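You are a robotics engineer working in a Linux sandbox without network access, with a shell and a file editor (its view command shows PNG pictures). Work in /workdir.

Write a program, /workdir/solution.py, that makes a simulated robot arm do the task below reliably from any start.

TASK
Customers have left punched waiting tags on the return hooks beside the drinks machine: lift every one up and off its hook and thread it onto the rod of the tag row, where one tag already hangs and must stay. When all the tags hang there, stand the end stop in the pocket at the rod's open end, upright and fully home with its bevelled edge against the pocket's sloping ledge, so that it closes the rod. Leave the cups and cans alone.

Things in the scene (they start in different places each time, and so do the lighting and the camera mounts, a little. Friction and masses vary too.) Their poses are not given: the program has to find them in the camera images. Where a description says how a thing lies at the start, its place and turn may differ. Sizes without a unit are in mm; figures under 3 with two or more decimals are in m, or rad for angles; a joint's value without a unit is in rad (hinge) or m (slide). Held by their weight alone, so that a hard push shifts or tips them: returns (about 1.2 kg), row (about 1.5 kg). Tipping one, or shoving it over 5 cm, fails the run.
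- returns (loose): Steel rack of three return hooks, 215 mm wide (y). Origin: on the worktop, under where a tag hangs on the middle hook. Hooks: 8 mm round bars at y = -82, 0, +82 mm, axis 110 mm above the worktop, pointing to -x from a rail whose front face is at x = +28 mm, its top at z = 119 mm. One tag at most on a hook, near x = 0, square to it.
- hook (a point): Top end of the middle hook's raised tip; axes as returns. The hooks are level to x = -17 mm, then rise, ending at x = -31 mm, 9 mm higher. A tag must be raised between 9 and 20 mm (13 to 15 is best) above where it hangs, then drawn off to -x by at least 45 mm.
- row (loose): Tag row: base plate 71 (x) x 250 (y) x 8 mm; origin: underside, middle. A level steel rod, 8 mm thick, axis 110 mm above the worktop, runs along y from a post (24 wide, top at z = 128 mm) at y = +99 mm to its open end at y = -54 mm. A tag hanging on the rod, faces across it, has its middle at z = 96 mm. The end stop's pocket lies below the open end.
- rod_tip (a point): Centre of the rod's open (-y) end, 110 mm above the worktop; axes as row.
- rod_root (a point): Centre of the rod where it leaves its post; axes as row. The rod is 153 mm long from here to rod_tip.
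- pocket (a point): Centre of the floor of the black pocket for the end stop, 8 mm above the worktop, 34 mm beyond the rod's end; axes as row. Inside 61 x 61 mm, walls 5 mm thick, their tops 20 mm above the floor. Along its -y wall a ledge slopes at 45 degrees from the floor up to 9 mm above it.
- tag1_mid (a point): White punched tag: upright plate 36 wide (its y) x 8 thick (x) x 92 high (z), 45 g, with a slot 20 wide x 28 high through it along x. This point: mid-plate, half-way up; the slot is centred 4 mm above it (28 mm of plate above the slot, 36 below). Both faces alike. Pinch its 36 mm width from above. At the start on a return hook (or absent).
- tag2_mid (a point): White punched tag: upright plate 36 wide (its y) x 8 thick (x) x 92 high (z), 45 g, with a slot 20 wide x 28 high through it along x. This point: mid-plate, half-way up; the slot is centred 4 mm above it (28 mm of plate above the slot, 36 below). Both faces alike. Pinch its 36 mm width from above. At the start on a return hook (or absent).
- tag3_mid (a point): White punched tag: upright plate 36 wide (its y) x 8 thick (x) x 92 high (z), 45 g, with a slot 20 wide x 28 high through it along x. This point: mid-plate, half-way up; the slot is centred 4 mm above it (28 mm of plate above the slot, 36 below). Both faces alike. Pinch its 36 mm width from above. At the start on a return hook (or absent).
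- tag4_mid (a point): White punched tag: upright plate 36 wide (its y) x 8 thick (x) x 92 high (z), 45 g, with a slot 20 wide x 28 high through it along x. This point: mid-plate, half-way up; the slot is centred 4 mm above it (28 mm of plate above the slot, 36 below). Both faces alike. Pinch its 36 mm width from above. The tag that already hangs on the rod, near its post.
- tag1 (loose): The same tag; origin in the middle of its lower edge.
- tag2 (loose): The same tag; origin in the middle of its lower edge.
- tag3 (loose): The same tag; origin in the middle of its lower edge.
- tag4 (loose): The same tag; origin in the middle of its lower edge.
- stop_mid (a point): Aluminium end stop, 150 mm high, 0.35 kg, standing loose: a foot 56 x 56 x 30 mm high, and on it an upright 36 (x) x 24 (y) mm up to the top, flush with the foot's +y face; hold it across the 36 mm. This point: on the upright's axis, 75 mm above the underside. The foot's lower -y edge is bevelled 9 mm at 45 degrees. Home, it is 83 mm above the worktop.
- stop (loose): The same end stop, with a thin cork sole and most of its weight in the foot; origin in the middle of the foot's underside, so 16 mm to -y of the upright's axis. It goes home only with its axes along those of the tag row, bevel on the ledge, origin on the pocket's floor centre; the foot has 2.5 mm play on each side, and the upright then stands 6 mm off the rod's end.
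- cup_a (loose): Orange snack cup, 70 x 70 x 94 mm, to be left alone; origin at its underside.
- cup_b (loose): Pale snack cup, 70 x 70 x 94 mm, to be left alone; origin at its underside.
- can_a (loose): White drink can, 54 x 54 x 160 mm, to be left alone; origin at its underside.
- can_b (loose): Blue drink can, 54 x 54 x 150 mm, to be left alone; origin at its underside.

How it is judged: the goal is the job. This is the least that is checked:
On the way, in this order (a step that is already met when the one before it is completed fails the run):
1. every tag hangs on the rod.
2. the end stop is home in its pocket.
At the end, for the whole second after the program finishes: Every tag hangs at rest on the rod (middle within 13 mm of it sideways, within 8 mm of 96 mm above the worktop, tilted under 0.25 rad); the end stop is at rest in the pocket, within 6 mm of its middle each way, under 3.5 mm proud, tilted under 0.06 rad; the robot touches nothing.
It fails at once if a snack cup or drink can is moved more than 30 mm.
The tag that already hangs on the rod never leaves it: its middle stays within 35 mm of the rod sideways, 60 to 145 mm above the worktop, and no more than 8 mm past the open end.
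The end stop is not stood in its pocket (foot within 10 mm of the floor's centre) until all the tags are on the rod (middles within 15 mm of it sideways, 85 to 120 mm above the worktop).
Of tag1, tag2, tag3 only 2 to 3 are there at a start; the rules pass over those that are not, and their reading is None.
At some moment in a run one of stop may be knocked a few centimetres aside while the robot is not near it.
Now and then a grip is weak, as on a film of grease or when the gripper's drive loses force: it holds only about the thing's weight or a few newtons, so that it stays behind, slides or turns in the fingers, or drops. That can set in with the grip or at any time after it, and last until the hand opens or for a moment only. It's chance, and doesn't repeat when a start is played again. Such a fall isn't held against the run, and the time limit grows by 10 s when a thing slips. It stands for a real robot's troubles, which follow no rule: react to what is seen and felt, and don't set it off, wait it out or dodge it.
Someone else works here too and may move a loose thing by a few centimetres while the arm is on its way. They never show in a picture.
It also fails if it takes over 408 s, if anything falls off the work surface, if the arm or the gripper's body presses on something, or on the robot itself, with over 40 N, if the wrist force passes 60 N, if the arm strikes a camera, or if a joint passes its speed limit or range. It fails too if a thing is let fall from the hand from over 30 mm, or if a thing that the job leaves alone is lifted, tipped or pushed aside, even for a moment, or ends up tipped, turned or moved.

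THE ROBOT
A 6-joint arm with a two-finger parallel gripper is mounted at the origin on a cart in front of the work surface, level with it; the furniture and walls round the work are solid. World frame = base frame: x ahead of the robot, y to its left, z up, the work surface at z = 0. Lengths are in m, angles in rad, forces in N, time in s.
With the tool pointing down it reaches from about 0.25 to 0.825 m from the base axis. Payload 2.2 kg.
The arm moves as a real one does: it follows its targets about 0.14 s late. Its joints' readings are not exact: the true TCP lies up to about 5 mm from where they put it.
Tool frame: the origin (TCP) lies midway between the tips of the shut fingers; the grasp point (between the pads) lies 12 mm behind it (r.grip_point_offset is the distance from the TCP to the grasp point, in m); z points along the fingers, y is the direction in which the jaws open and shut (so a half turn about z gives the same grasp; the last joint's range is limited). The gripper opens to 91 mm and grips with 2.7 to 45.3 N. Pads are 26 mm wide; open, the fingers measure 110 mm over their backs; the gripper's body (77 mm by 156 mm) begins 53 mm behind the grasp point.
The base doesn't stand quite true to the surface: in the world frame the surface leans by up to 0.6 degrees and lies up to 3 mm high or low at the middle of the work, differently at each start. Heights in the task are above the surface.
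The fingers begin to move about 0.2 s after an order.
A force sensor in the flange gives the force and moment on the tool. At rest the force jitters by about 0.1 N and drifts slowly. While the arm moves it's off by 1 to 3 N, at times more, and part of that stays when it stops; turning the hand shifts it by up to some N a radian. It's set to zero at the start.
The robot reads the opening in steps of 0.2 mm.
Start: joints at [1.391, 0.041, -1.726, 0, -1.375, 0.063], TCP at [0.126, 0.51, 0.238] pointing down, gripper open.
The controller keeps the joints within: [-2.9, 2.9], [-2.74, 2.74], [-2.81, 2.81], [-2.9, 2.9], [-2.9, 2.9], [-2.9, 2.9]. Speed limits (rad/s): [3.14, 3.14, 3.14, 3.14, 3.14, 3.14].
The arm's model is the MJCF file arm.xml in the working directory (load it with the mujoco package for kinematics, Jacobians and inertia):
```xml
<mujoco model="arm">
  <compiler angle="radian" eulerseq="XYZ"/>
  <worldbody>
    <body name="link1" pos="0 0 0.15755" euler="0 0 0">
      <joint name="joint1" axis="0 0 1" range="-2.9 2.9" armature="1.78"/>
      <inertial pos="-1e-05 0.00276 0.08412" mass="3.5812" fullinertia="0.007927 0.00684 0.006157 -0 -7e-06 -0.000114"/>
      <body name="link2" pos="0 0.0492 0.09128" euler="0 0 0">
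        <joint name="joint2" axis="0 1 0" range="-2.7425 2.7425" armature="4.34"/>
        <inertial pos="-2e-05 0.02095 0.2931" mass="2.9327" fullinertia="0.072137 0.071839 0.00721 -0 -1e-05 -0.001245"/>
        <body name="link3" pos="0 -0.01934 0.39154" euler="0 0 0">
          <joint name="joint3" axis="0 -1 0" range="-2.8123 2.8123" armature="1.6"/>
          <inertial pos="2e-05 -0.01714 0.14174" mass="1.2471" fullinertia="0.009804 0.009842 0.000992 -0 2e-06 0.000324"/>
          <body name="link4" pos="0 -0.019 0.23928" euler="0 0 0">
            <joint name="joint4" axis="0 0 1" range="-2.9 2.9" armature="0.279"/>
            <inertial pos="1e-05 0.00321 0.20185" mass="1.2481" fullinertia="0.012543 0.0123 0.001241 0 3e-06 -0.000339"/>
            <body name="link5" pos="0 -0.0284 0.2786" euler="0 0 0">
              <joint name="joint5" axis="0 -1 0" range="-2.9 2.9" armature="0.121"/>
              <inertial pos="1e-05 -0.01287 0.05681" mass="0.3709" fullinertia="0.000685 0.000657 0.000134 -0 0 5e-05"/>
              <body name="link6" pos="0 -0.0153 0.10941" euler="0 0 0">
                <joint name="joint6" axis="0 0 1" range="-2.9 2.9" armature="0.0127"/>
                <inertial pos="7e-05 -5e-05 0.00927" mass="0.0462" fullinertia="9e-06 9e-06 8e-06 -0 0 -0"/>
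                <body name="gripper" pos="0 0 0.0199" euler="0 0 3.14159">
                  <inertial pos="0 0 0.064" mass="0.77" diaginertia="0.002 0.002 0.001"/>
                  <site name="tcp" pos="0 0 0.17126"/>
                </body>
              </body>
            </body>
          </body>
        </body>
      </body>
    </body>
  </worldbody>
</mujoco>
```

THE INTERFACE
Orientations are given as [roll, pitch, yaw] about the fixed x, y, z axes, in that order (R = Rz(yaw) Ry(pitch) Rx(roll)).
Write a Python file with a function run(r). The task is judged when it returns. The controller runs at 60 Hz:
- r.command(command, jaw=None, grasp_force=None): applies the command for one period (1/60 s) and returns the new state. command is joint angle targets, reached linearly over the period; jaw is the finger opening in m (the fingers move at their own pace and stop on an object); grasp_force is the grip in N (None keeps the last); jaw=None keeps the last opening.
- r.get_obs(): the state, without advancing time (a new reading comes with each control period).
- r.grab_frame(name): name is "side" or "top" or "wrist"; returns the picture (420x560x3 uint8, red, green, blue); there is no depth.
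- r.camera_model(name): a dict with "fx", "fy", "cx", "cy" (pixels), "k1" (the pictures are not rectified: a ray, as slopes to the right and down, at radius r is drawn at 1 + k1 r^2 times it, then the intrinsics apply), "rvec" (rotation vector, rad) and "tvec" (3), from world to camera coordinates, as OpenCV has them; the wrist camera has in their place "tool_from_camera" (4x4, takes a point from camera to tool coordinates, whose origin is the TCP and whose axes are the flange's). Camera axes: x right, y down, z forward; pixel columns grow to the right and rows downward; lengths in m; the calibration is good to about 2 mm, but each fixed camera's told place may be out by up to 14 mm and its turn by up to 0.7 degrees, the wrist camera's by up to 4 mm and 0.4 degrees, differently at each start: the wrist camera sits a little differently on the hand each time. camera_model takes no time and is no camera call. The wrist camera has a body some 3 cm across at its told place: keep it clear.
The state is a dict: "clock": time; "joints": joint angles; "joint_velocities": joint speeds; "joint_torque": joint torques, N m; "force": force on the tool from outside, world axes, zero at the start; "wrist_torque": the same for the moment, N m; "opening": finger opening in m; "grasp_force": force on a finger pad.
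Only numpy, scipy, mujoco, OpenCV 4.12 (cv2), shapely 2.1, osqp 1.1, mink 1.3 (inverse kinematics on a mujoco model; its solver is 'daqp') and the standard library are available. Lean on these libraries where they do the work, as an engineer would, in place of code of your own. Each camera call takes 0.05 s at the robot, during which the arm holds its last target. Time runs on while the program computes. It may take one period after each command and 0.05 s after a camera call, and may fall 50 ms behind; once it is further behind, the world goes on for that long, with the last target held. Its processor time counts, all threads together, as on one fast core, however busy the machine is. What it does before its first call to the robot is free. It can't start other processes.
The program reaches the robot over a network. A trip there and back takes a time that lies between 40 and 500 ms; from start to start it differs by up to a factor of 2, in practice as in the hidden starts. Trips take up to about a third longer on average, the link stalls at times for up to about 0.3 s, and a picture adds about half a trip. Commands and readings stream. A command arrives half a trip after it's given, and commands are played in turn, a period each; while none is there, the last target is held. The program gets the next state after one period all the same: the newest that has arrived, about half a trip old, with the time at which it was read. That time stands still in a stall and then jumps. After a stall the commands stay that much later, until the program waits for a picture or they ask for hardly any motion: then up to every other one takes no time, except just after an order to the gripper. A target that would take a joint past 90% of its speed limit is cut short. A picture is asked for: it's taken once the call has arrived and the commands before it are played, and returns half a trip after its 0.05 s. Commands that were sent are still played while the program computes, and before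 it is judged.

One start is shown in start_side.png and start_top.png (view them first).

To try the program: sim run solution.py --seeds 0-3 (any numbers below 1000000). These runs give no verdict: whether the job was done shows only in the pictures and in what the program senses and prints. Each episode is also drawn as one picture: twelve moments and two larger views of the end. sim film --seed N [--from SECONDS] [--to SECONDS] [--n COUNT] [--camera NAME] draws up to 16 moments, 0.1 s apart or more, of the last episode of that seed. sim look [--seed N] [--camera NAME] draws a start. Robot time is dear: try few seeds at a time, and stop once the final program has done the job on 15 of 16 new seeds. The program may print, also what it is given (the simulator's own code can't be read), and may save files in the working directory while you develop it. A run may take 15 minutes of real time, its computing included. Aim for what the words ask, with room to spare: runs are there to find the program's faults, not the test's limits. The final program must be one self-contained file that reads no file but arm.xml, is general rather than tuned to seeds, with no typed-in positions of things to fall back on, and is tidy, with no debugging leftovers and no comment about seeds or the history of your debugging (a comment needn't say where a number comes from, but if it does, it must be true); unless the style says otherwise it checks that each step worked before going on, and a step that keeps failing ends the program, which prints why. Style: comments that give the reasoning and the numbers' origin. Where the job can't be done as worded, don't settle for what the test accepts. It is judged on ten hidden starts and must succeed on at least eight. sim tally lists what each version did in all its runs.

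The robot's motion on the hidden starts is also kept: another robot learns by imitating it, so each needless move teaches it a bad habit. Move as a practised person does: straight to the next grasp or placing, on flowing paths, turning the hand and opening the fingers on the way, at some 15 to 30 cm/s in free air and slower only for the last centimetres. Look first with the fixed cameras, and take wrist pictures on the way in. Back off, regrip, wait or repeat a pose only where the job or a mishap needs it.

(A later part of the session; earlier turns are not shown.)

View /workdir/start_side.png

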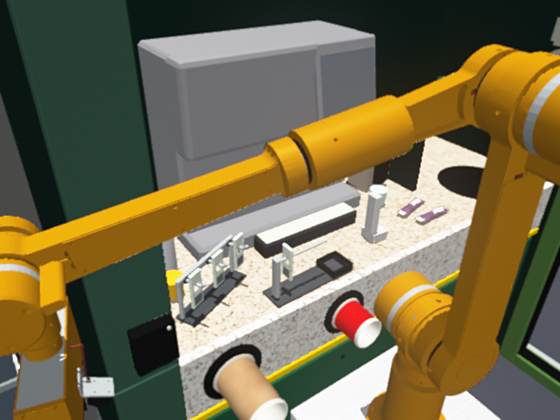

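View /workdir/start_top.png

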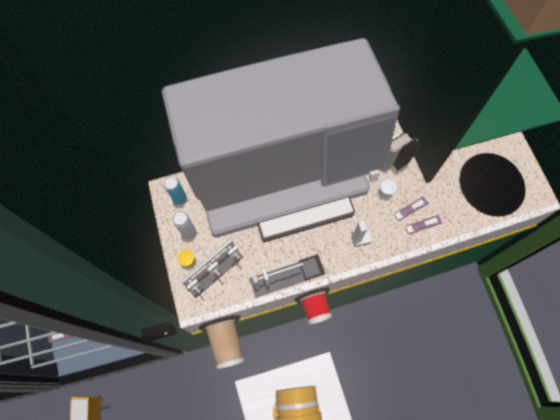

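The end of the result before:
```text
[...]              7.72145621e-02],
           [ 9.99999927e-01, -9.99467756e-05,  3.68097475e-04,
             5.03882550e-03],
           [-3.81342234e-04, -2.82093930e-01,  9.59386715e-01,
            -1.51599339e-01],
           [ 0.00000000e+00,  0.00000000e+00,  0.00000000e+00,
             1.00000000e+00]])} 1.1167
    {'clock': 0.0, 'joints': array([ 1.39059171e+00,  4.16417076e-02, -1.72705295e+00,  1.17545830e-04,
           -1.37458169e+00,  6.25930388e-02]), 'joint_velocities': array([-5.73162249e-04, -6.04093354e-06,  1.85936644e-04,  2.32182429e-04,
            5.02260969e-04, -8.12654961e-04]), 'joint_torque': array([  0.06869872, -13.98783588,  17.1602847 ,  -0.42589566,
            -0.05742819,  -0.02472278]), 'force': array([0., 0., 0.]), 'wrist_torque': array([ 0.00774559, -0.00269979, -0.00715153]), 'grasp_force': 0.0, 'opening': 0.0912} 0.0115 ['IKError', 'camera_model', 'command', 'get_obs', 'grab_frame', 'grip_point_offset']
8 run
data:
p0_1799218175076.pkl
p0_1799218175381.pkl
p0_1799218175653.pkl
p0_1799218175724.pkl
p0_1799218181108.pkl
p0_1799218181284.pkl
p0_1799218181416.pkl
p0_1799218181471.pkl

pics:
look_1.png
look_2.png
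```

```bash
cd /workdir; cat > dev/common.py <<'E'
import numpy as np, cv2, pickle, glob
def proj(m,P):
    R=cv2.Rodrigues(np.array(m['rvec']))[0]; c=P@R.T+m['tvec']
    x=c[...,0]/c[...,2]; y=c[...,1]/c[...,2]; s=1+m['k1']*(x*x+y*y)
    return np.stack([m['fx']*x*s+m['cx'],m['fy']*y*s+m['cy']],-1)
def bev(img,m,z=0,res=0.0015,xr=(0.2,0.85),yr=(-0.55,0.55)):
    xs=np.arange(xr[1],xr[0],-res); ys=np.arange(yr[1],yr[0],-res)
    X,Y=np.meshgrid(xs,ys,indexing='ij'); uv=proj(m,np.stack([X,Y,0*X+z],-1)).astype(np.float32)
    o=cv2.remap(img,uv[...,0],uv[...,1],cv2.INTER_CUBIC)
    for x in np.arange(0.2,0.9,0.1):
        i=int((xr[1]-x)/res); cv2.line(o,(0,i),(12,i),(255,0,0)); cv2.putText(o,'%.1f'%x,(14,i+4),0,0.4,(255,0,0))
    for y in np.arange(-0.5,0.6,0.1):
        j=int((yr[1]-y)/res); cv2.line(o,(j,0),(j,12),(255,0,0)); cv2.putText(o,'%.1f'%y,(j-10,24),0,0.4,(255,0,0))
    return o
def save(n,im): cv2.imwrite(n,im[...,::-1])
E
cat > dev/v0.py <<'E'
from common import *
import os
T=[0.22293986,0.21868968,0.26062403,0.2165751,0.21354794,0.24464576,0.23217031,0.20998652]
for f in glob.glob('/workdir/data/p0_1*.pkl'):
    d=pickle.load(open(f,'rb')); s=int(np.argmin(abs(np.array(T)-d['side_m']['tvec'][0]))); os.rename(f,'/workdir/data/s%d.pkl'%s)
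D=[pickle.load(open('/workdir/data/s%d.pkl'%s,'rb')) for s in range(8)]
for n in('side','top'):
    m=D[0][n+'_m'];R=cv2.Rodrigues(m['rvec'])[0];print(n,-R.T@m['tvec'])
ims=[bev(d['top'],d['top_m']) for d in D]
save('/workdir/pics/a.png',np.vstack([np.hstack(ims[i:i+2]) for i in range(0,8,2)]))
ims=[cv2.resize(d['side'][150:360,140:460],None,fx=2.5,fy=2.5,interpolation=cv2.INTER_CUBIC) for d in D]
save('/workdir/pics/b.png',np.vstack([np.hstack(ims[i:i+2]) for i in range(0,8,2)]))
E
cd dev; python v0.py
```

View /workdir/pics/a.png

View /workdir/pics/b.png

```text
side [-0.32002151  0.48942751  0.77744689]
top [0.13571254 0.00224681 1.51578172]
```

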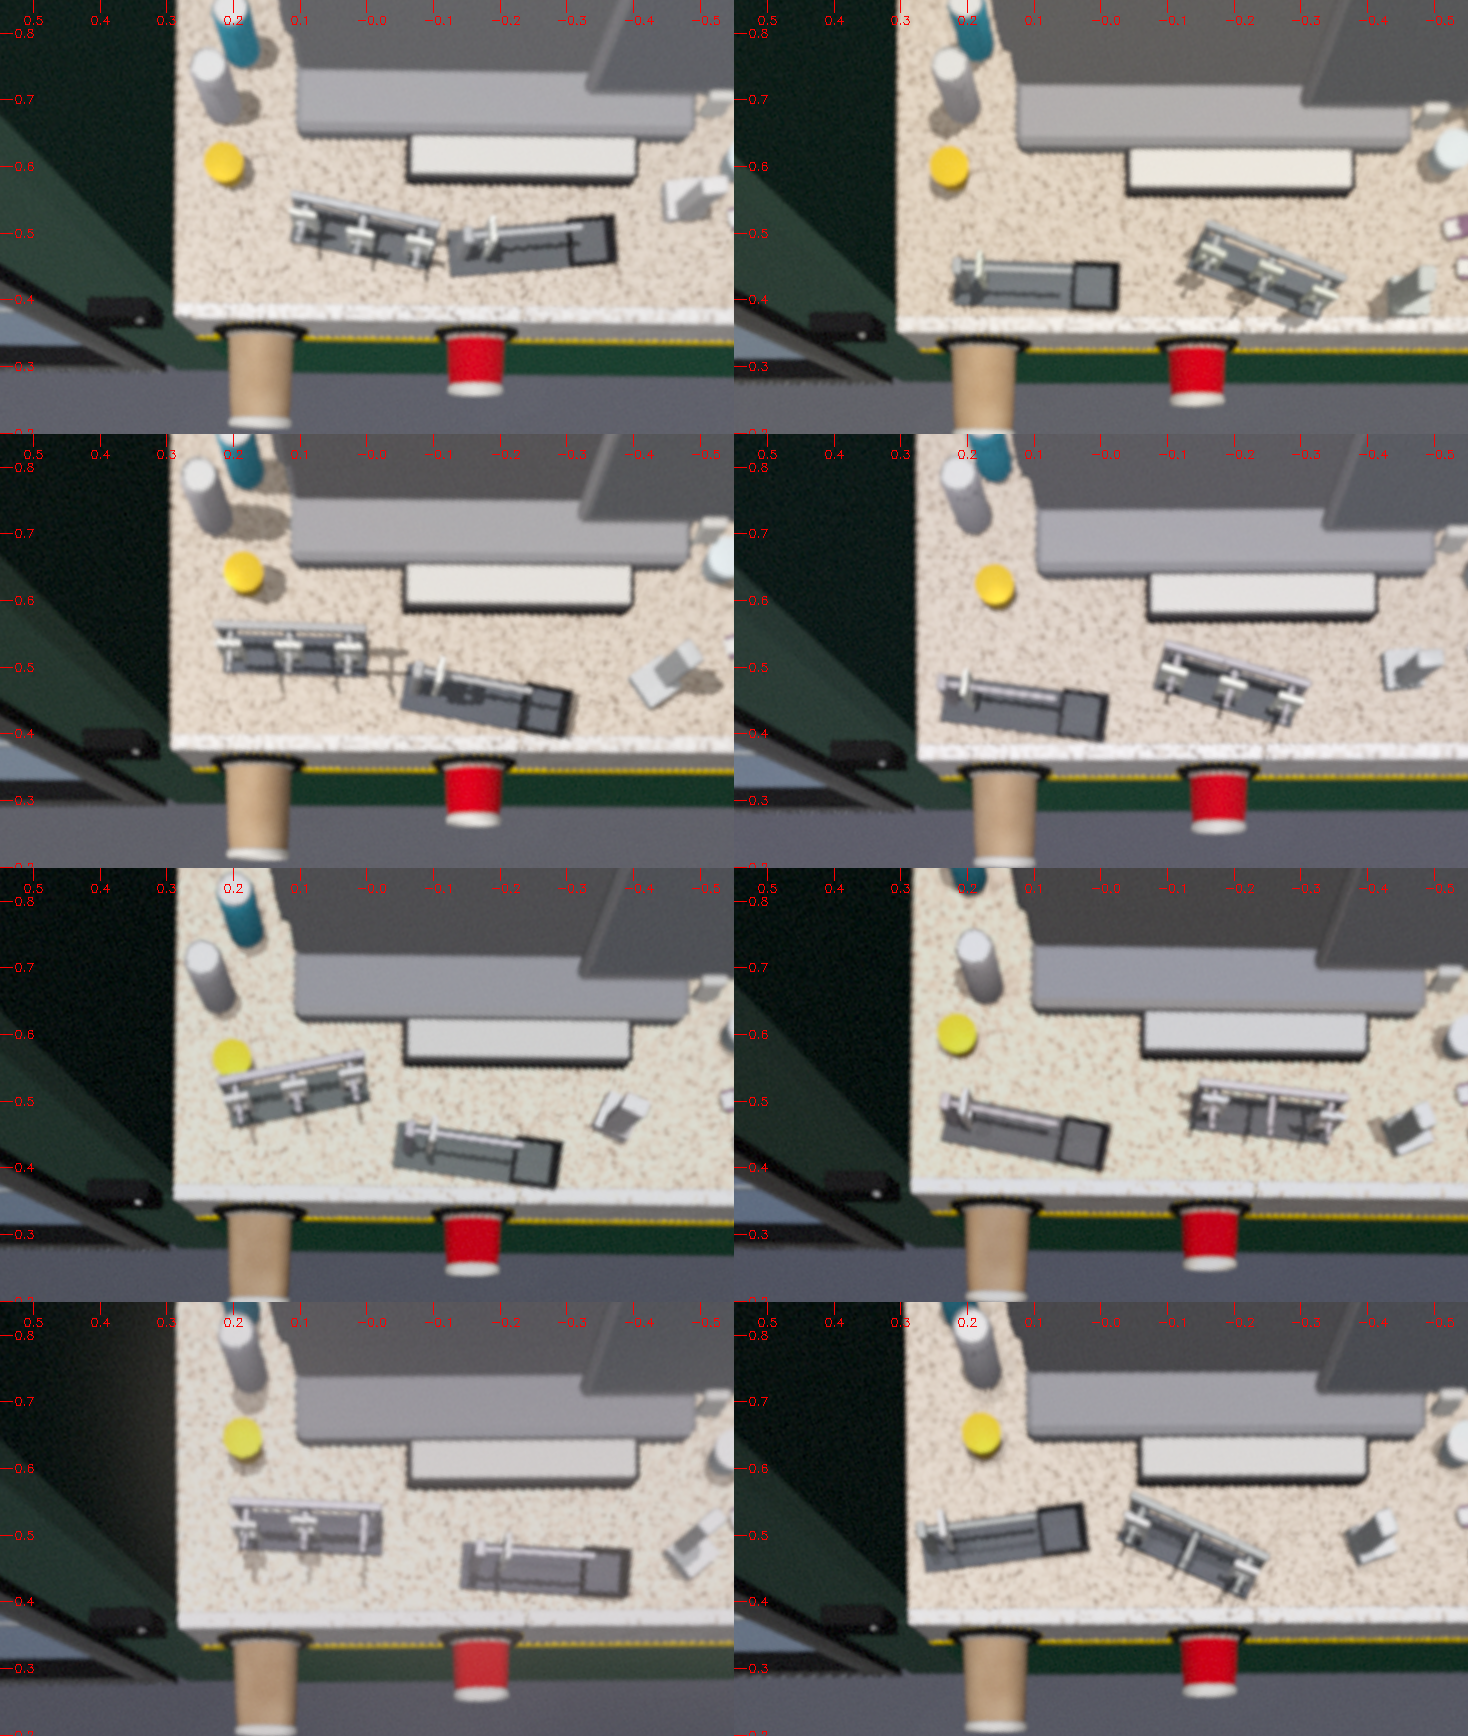

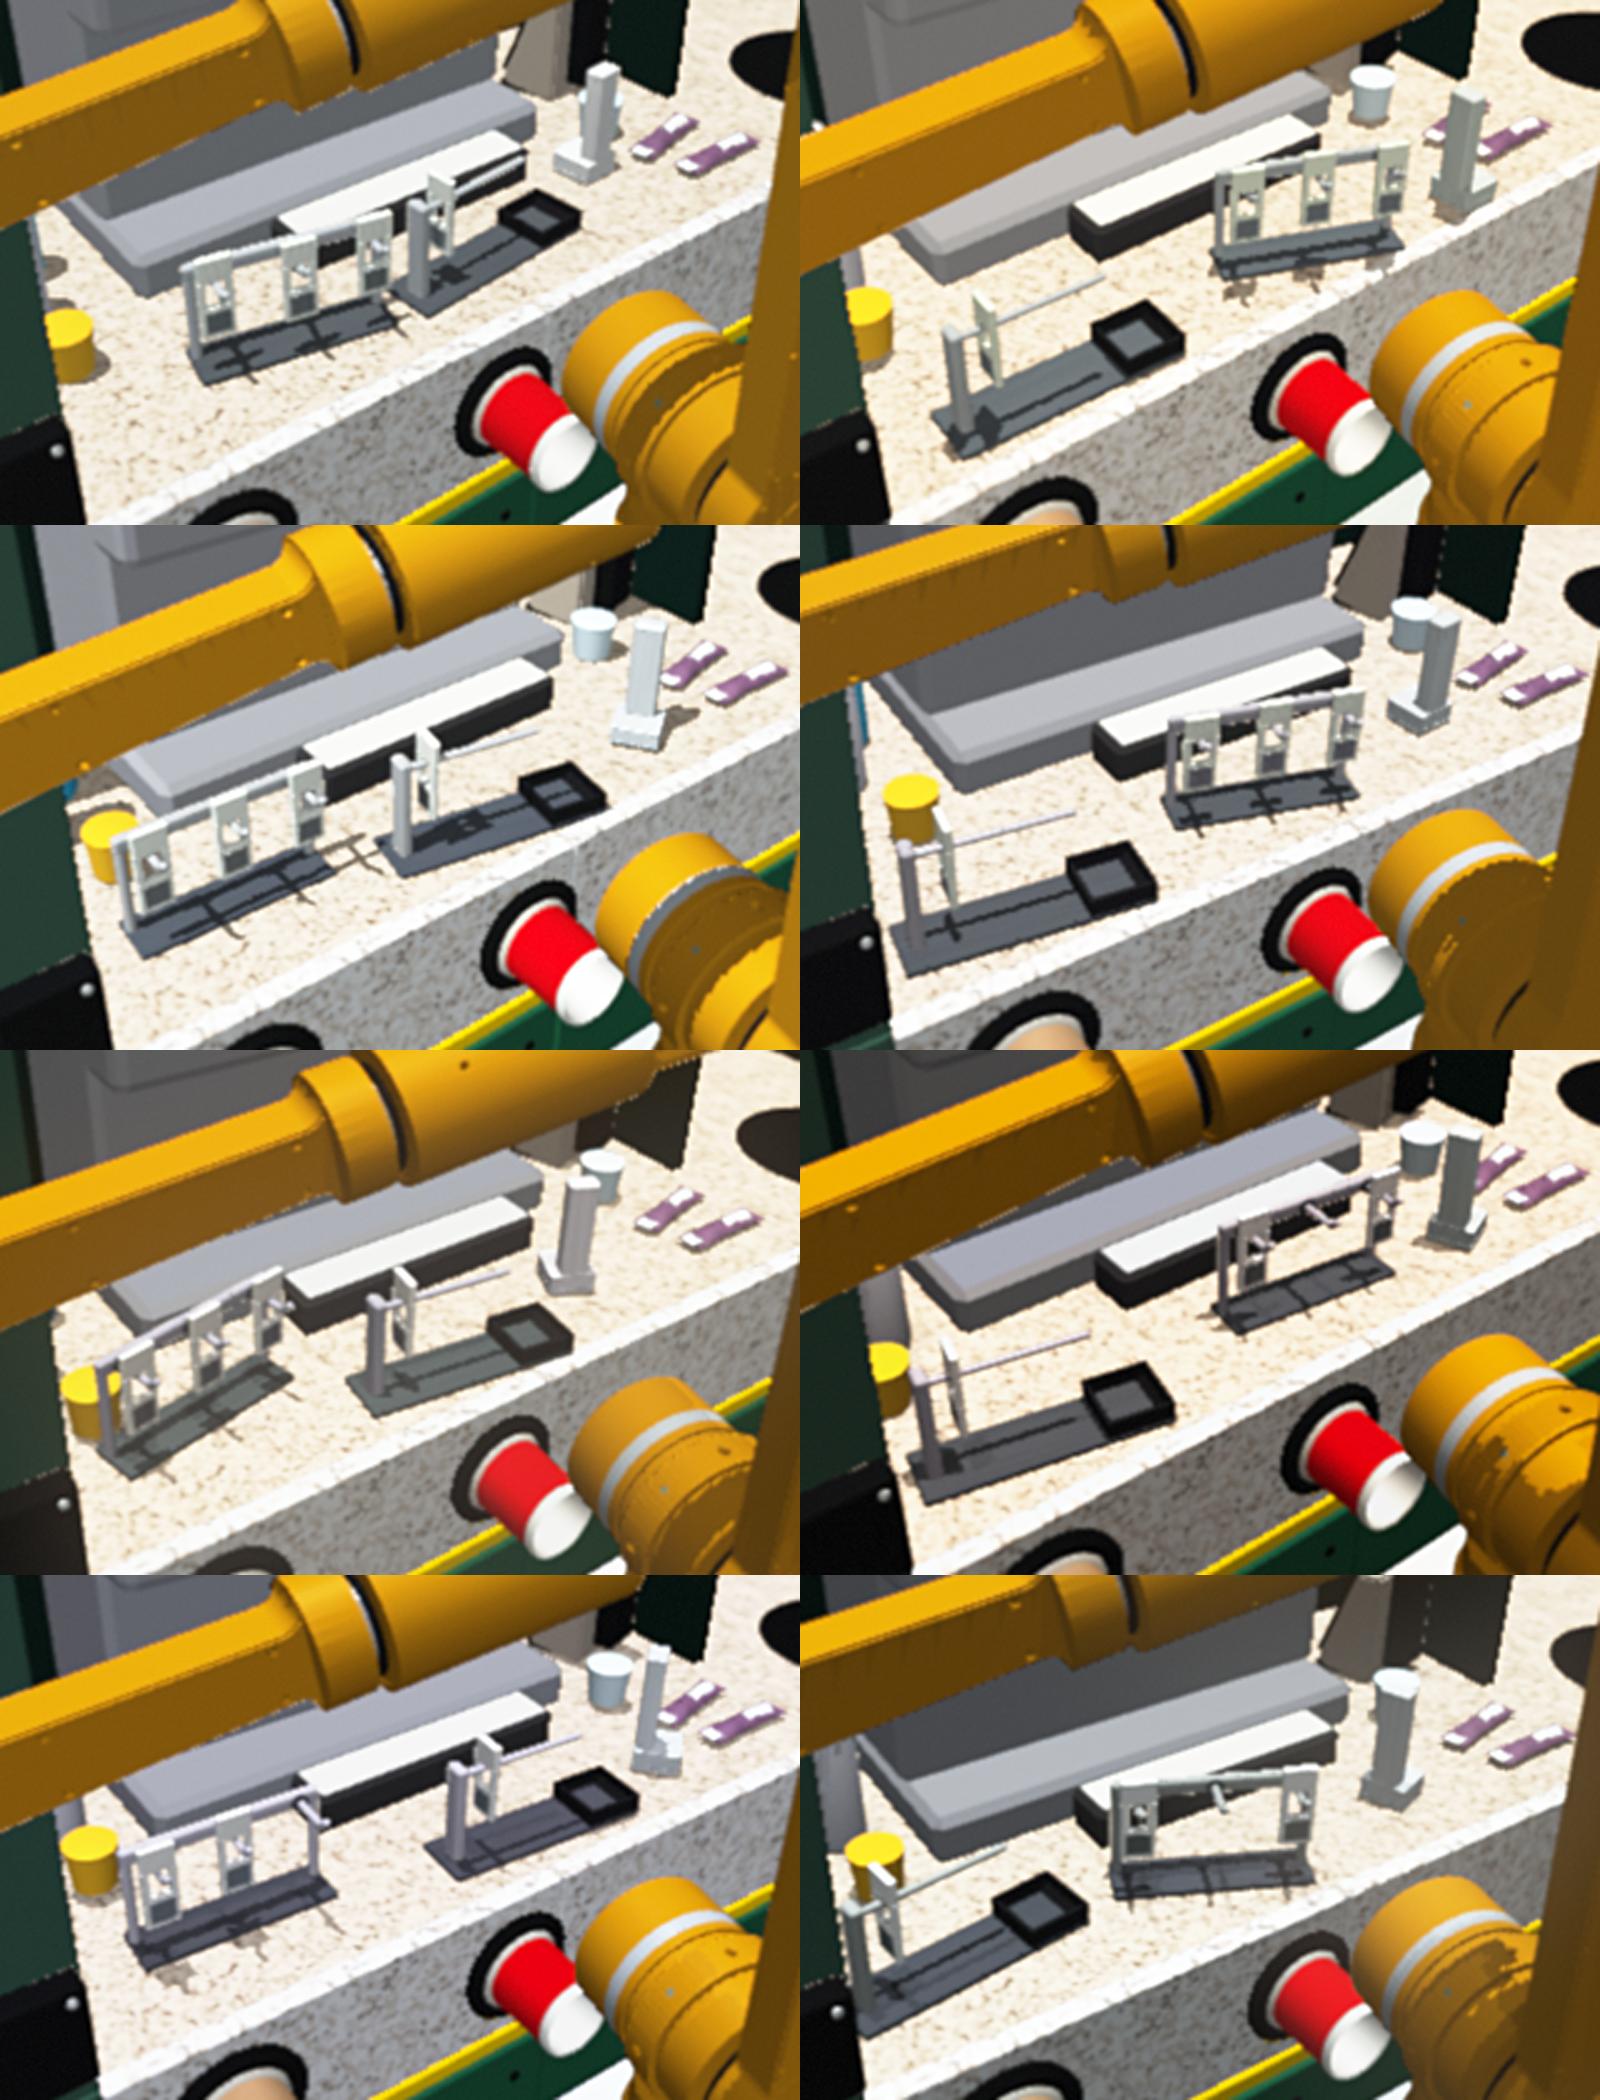

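```bash
cd /workdir/dev; cat > v1.py <<'E'
from common import *
d=pickle.load(open('/workdir/data/s0.pkl','rb'))
def grid(im,s=3):
    o=cv2.resize((255*(im/255.)**0.6).astype(np.uint8),None,fx=s,fy=s,interpolation=cv2.INTER_CUBIC)
    return o
save('../pics/a.png',grid(d['top']));save('../pics/b.png',grid(d['side']))
E
python v1.py
```

View /workdir/pics/a.png

View /workdir/pics/b.png

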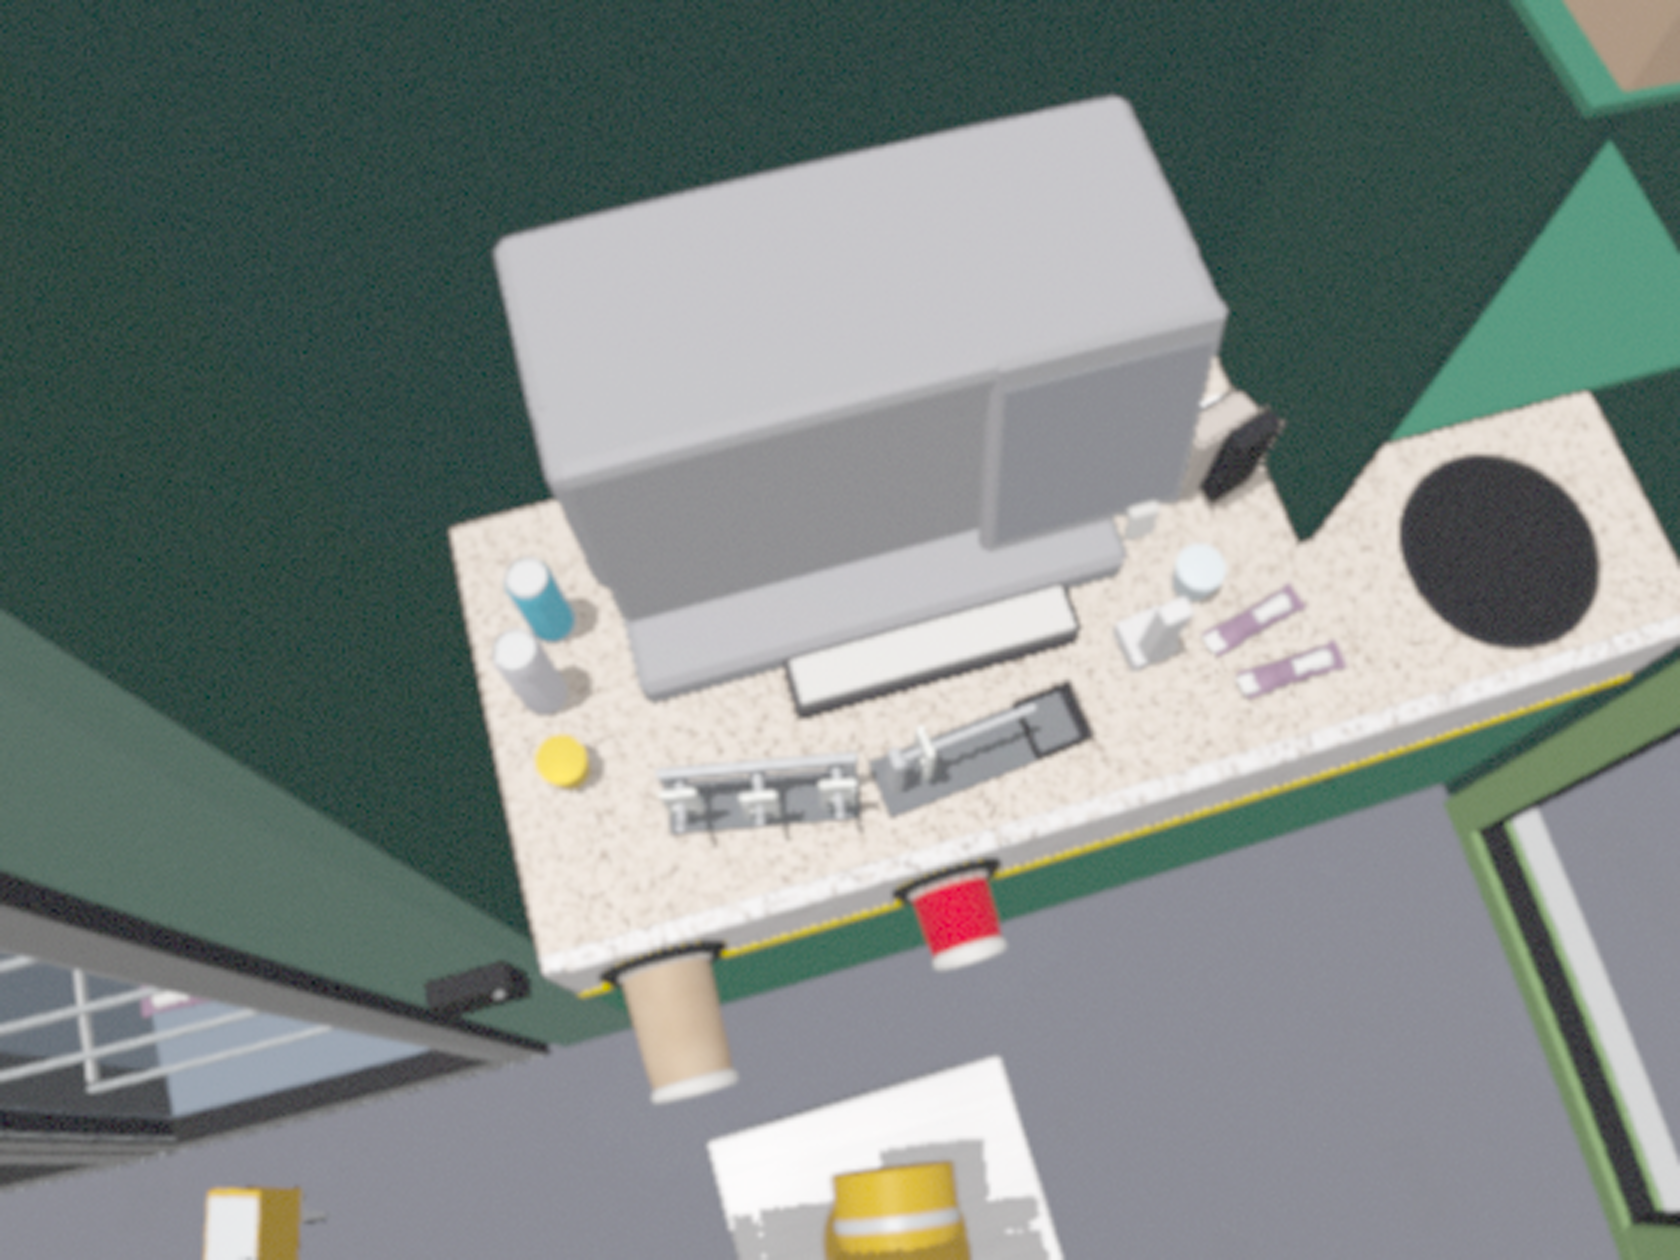

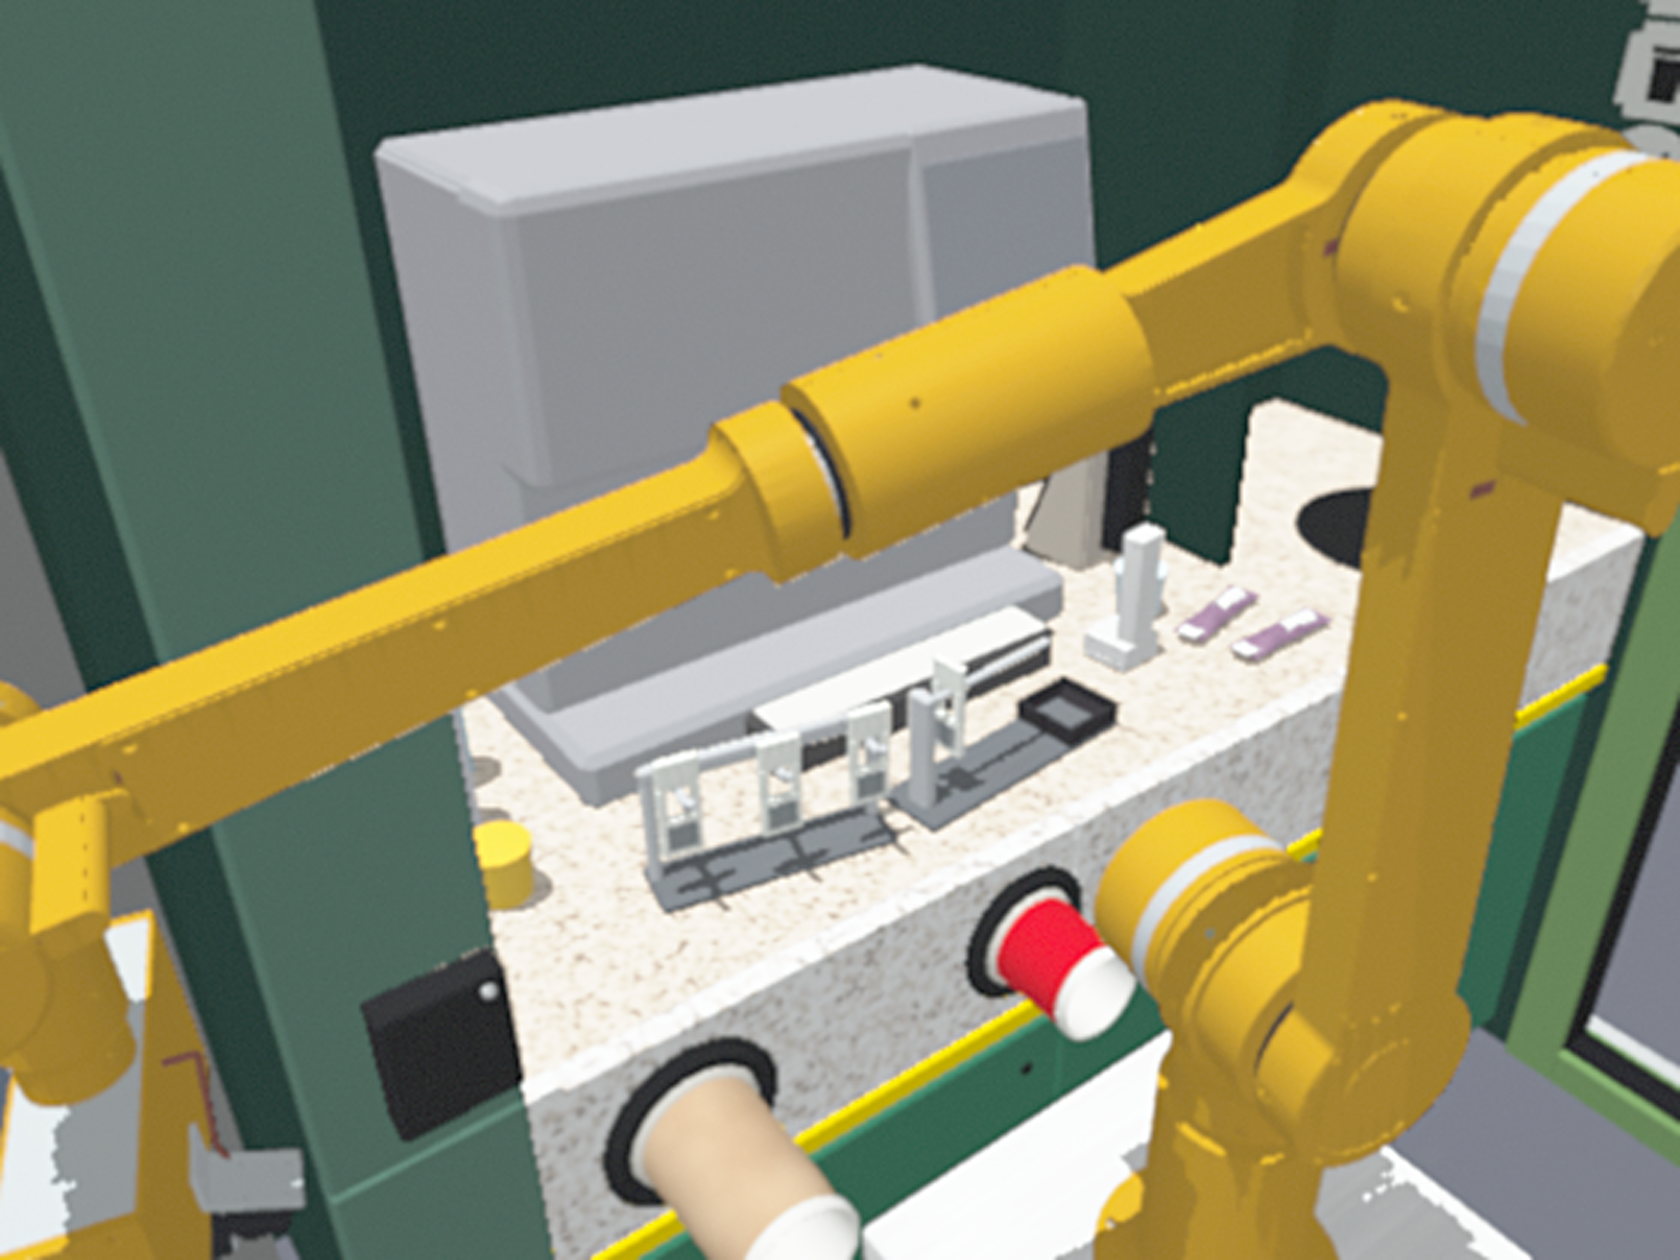

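```bash
cd /workdir/dev; cat >> common.py <<'E'
def ray(m,uv):
    R=cv2.Rodrigues(np.array(m['rvec']))[0]; d=np.array([(uv[0]-m['cx'])/m['fx'],(uv[1]-m['cy'])/m['fy']]); x=d.copy()
    for _ in range(10): x=d/(1+m['k1']*(x@x))
    v=R.T@np.r_[x,1]; return -R.T@m['tvec'],v/np.linalg.norm(v)
def tri(rs):
    A=sum(np.eye(3)-np.outer(v,v) for o,v in rs); b=sum((np.eye(3)-np.outer(v,v))@o for o,v in rs); p=np.linalg.solve(A,b)
    return p,[np.linalg.norm(np.cross(p-o,v)) for o,v in rs]
E
cat > v2.py <<'E'
from common import *
np.set_printoptions(precision=3,suppress=True)
d=pickle.load(open('/workdir/data/s0.pkl','rb'))
for n,a,b in [('mach top front left',(555,485),(497,212)),('top front right',(1226,312),(1085,102)),('panel top',(997,372),(912,140)),('overhang low left',(605,585),(535,485)),('base corner',(648,693),(592,775)),('tray L',(800,708),(790,740)),('tray R',(1077,625),(1052,632)),('partition foot',(1303,543),(1226,565)),('counter corner',(545,972),(523,1085)),('blackbox',(428,985),(362,1005)),('blackbox2',(505,965),(485,955))]:
    print(n,*tri([ray(d['top_m'],(np.array(a)-1)/3),ray(d['side_m'],(np.array(b)-1)/3)]))
def onz(m,uv,z):
    o,v=ray(m,(np.array(uv)-1)/3); return o+v*(z-o[2])/v[2]
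def onx(m,uv,x):
    o,v=ray(m,(np.array(uv)-1)/3); return o+v*(x-o[0])/v[0]
print(onx(d['top_m'],(0,612),.37),onx(d['side_m'],(315,0),.37),onx(d['side_m'],(0,130),.37),onx(d['top_m'],(990,548),.62),onx(d['top_m'],(1180,500),.62))
E
python v2.py
```

```text
mach top front left [0.676 0.096 0.507] [np.float64(0.0015015240396518334), np.float64(0.0015015240396516912)]
top front right [ 0.672 -0.491  0.508] [np.float64(0.0015859265714950666), np.float64(0.0015859265714950413)]
panel top [ 0.671 -0.283  0.505] [np.float64(0.0012476659242386737), np.float64(0.0012476659242388103)]
overhang low left [0.676 0.096 0.288] [np.float64(0.0014798344136369), np.float64(0.0014798344136368047)]
base corner [0.651 0.097 0.01 ] [np.float64(0.002093460302602169), np.float64(0.002093460302602186)]
tray L [ 0.579 -0.067  0.019] [np.float64(0.004558142823419598), np.float64(0.004558142823419495)]
tray R [ 0.587 -0.404  0.005] [np.float64(0.002275163677131192), np.float64(0.0022751636771313134)]
partition foot [ 0.622 -0.723 -0.038] [np.float64(0.0010227546362702204), np.float64(0.0010227546362705025)]
counter corner [ 0.381  0.288 -0.012] [np.float64(0.0002259480503364109), np.float64(0.00022594805033643826)]
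blackbox [0.377 0.379 0.127] [np.float64(0.0019058459649607805), np.float64(0.0019058459649607604)]
blackbox2 [0.376 0.299 0.123] [np.float64(0.0021049401513588595), np.float64(0.0021049401513586973)]
[0.37  0.238 1.102] [0.37  0.284 0.693] [0.37  0.42  0.656] [ 0.62  -0.282  0.244] [ 0.62  -0.493  0.229]
```

```bash
cd /workdir; cat > dev/probe1.py <<'E'
import numpy as np, pickle, mujoco
from scipy.spatial.transform import Rotation as Ro
from scipy.interpolate import CubicSpline
M=mujoco.MjModel.from_xml_path('arm.xml'); D=mujoco.MjData(M)
def fk(q):
    D.qpos[:]=q; mujoco.mj_kinematics(M,D); T=np.eye(4); T[:3,3]=D.site_xpos[0]; T[:3,:3]=D.site_xmat[0].reshape(3,3); return T
def ik(p,R,q):
    q=q.copy()
    for _ in range(4):
        T=fk(q); mujoco.mj_comPos(M,D); J=np.zeros((6,6)); mujoco.mj_jacSite(M,D,J[:3],J[3:],0)
        q+=np.linalg.solve(J,np.r_[p-T[:3,3],Ro.from_matrix(R@T[:3,:3].T).as_rotvec()])
    return q
def Rt(psi,tilt): return Ro.from_euler('z',psi).as_matrix()@np.diag([1,-1,-1.])@Ro.from_euler('y',tilt).as_matrix()
def run(r):
    q=r.get_obs()['joints'].copy(); T=fk(q); print(T)
    cur=np.r_[T[:3,3],np.arctan2(T[1,0],T[0,0]),np.arcsin(T[2,0])]
    out=[];log=[]
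    def go(*pts,jaw=None):
        nonlocal q,cur
        P=np.array([cur,*pts]); s=np.r_[0,np.cumsum(np.linalg.norm(np.diff(P,axis=0)*[1,1,1,.15,.2],axis=1))]
        cs=CubicSpline(s,P,bc_type='natural'); n=int(60*max(0.8,s[-1]/0.2))
        for i in range(1,n+1):
            t=i/n; x=cs(s[-1]*t**3*(10-15*t+6*t*t)); q=ik(x[:3],Rt(x[3],x[4]),q); o=r.command(q,jaw=jaw); log.append((q,o))
        cur=P[-1]
    def pic(wait=15):
        for i in range(wait): log.append((q,r.command(q)))
        im=r.grab_frame('wrist'); o=r.get_obs(); out.append(dict(img=im,m=r.camera_model('wrist'),o=o,q=q,T=fk(o['joints']),cur=cur))
        print(cur,o['clock'],np.round((fk(o['joints'])-fk(q))[:3,3]*1000,2),o['force'].round(2),o['opening'])
    go([.25,.2,.27,.5,0],[.47,0,.27,-.2,0]); pic(0); pic()
    go([.49,0,.19,-.2,0],jaw=.06); pic()
    go([.40,0,.19,-.2,.5]); pic()
    go([.48,.08,.2,1.37,0]); pic()
    go([.48,-.25,.27,1.65,0],jaw=.036); pic()
    go([.48,-.32,.19,1.65,0]); pic()
    go([.42,-.25,.2,0,0],jaw=0); pic()
    go([.48,-.27,.2,-1.5,0],jaw=.07); pic()
    go([.52,-.45,.25,-1.5,0]); pic()
    go([.48,-.45,.21,0,0]); pic()
    go([.52,-.40,.21,1.5,0]); pic()
    pickle.dump((out,log,r.grab_frame('side'),r.grab_frame('top')),open('/workdir/data/p1.pkl','wb'))
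E
sim run dev/probe1.py --seeds 0; cd dev; python -c "
from common import *
o=pickle.load(open('../data/p1.pkl','rb'))[0]
ims=[x['img'] for x in o]
save('../pics/a.png',np.vstack([np.hstack(ims[i:i+3]) for i in range(0,12,3)]))"
```

View /workdir/pics/a.png

```text
seed 0: ran (25.38 s)
  peaks (forces smoothed over 0.04 s; joint_speed as a share of its limit): {'wrist_N': 9.11, 'joint_speed': 0.76}
  printed:
    [[ 2.40431178e-01  9.70666094e-01 -4.28141183e-04  1.26106892e-01]
     [ 9.70664752e-01 -2.40431558e-01 -1.61396255e-03  5.09210298e-01]
     [-1.66955738e-03 -2.75346374e-05 -9.99998606e-01  2.37647963e-01]
     [ 0.00000000e+00  0.00000000e+00  0.00000000e+00  1.00000000e+00]]
    [ 0.47  0.    0.27 -0.2   0.  ] 3.7 [-0.38  0.22 -0.05] [ 3.   -4.91 -0.63] 0.0912
    [ 0.47  0.    0.27 -0.2   0.  ] 4.525 [-0.01  0.04 -0.01] [ 3.04 -4.73 -0.6 ] 0.0912
    [ 0.49  0.    0.19 -0.2   0.  ] 6.025 [0.34 0.01 0.45] [ 3.91 -4.97  0.05] 0.060000000000000005
    [ 0.4   0.    0.19 -0.2   0.5 ] 7.575 [ 0.22 -0.6  -0.4 ] [ 4.12 -5.3   1.69] 0.060000000000000005
    [0.48 0.08 0.2  1.37 0.  ] 9.7 [-0.24 -0.25 -0.24] [-0.74 -0.5  -0.48] 0.060000000000000005
    [ 0.48 -0.25  0.27  1.65  0.  ] 12.1417 [0.08 0.42 0.06] [-1.14  0.54 -0.65] 0.036000000000000004
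    [ 0.48 -0.32  0.19  1.65  0.  ] 13.675 [ 0.16 -0.03  0.33] [-2.58  0.41  0.2 ] 0.036000000000000004
    [ 0.42 -0.25  0.2   0.    0.  ] 15.6833 [ 0.12 -0.79 -0.68] [ 4.74 -4.5  -0.65] 0.00048
    [ 0.48 -0.27  0.2  -1.5   0.  ] 17.5833 [-0.92  0.47 -0.38] [ -1.24 -10.1   -1.16] 0.07008
    [ 0.52 -0.45  0.25 -1.5   0.  ] 19.25 [ 0.18  0.64 -0.09] [-0.26 -8.94 -0.28] 0.07008
    [ 0.48 -0.45  0.21  0.    0.  ] 21.0583 [ 0.25 -0.61  0.31] [ 3.64 -4.47  0.01] 0.07008
    [ 0.52 -0.4   0.21  1.5   0.  ] 23.0167 [-0.66 -0.32  0.06] [-1.31  0.09  0.44] 0.07008
seed 0 drawn, picture: /workdir/pics/film_9_0.png
1 run
```

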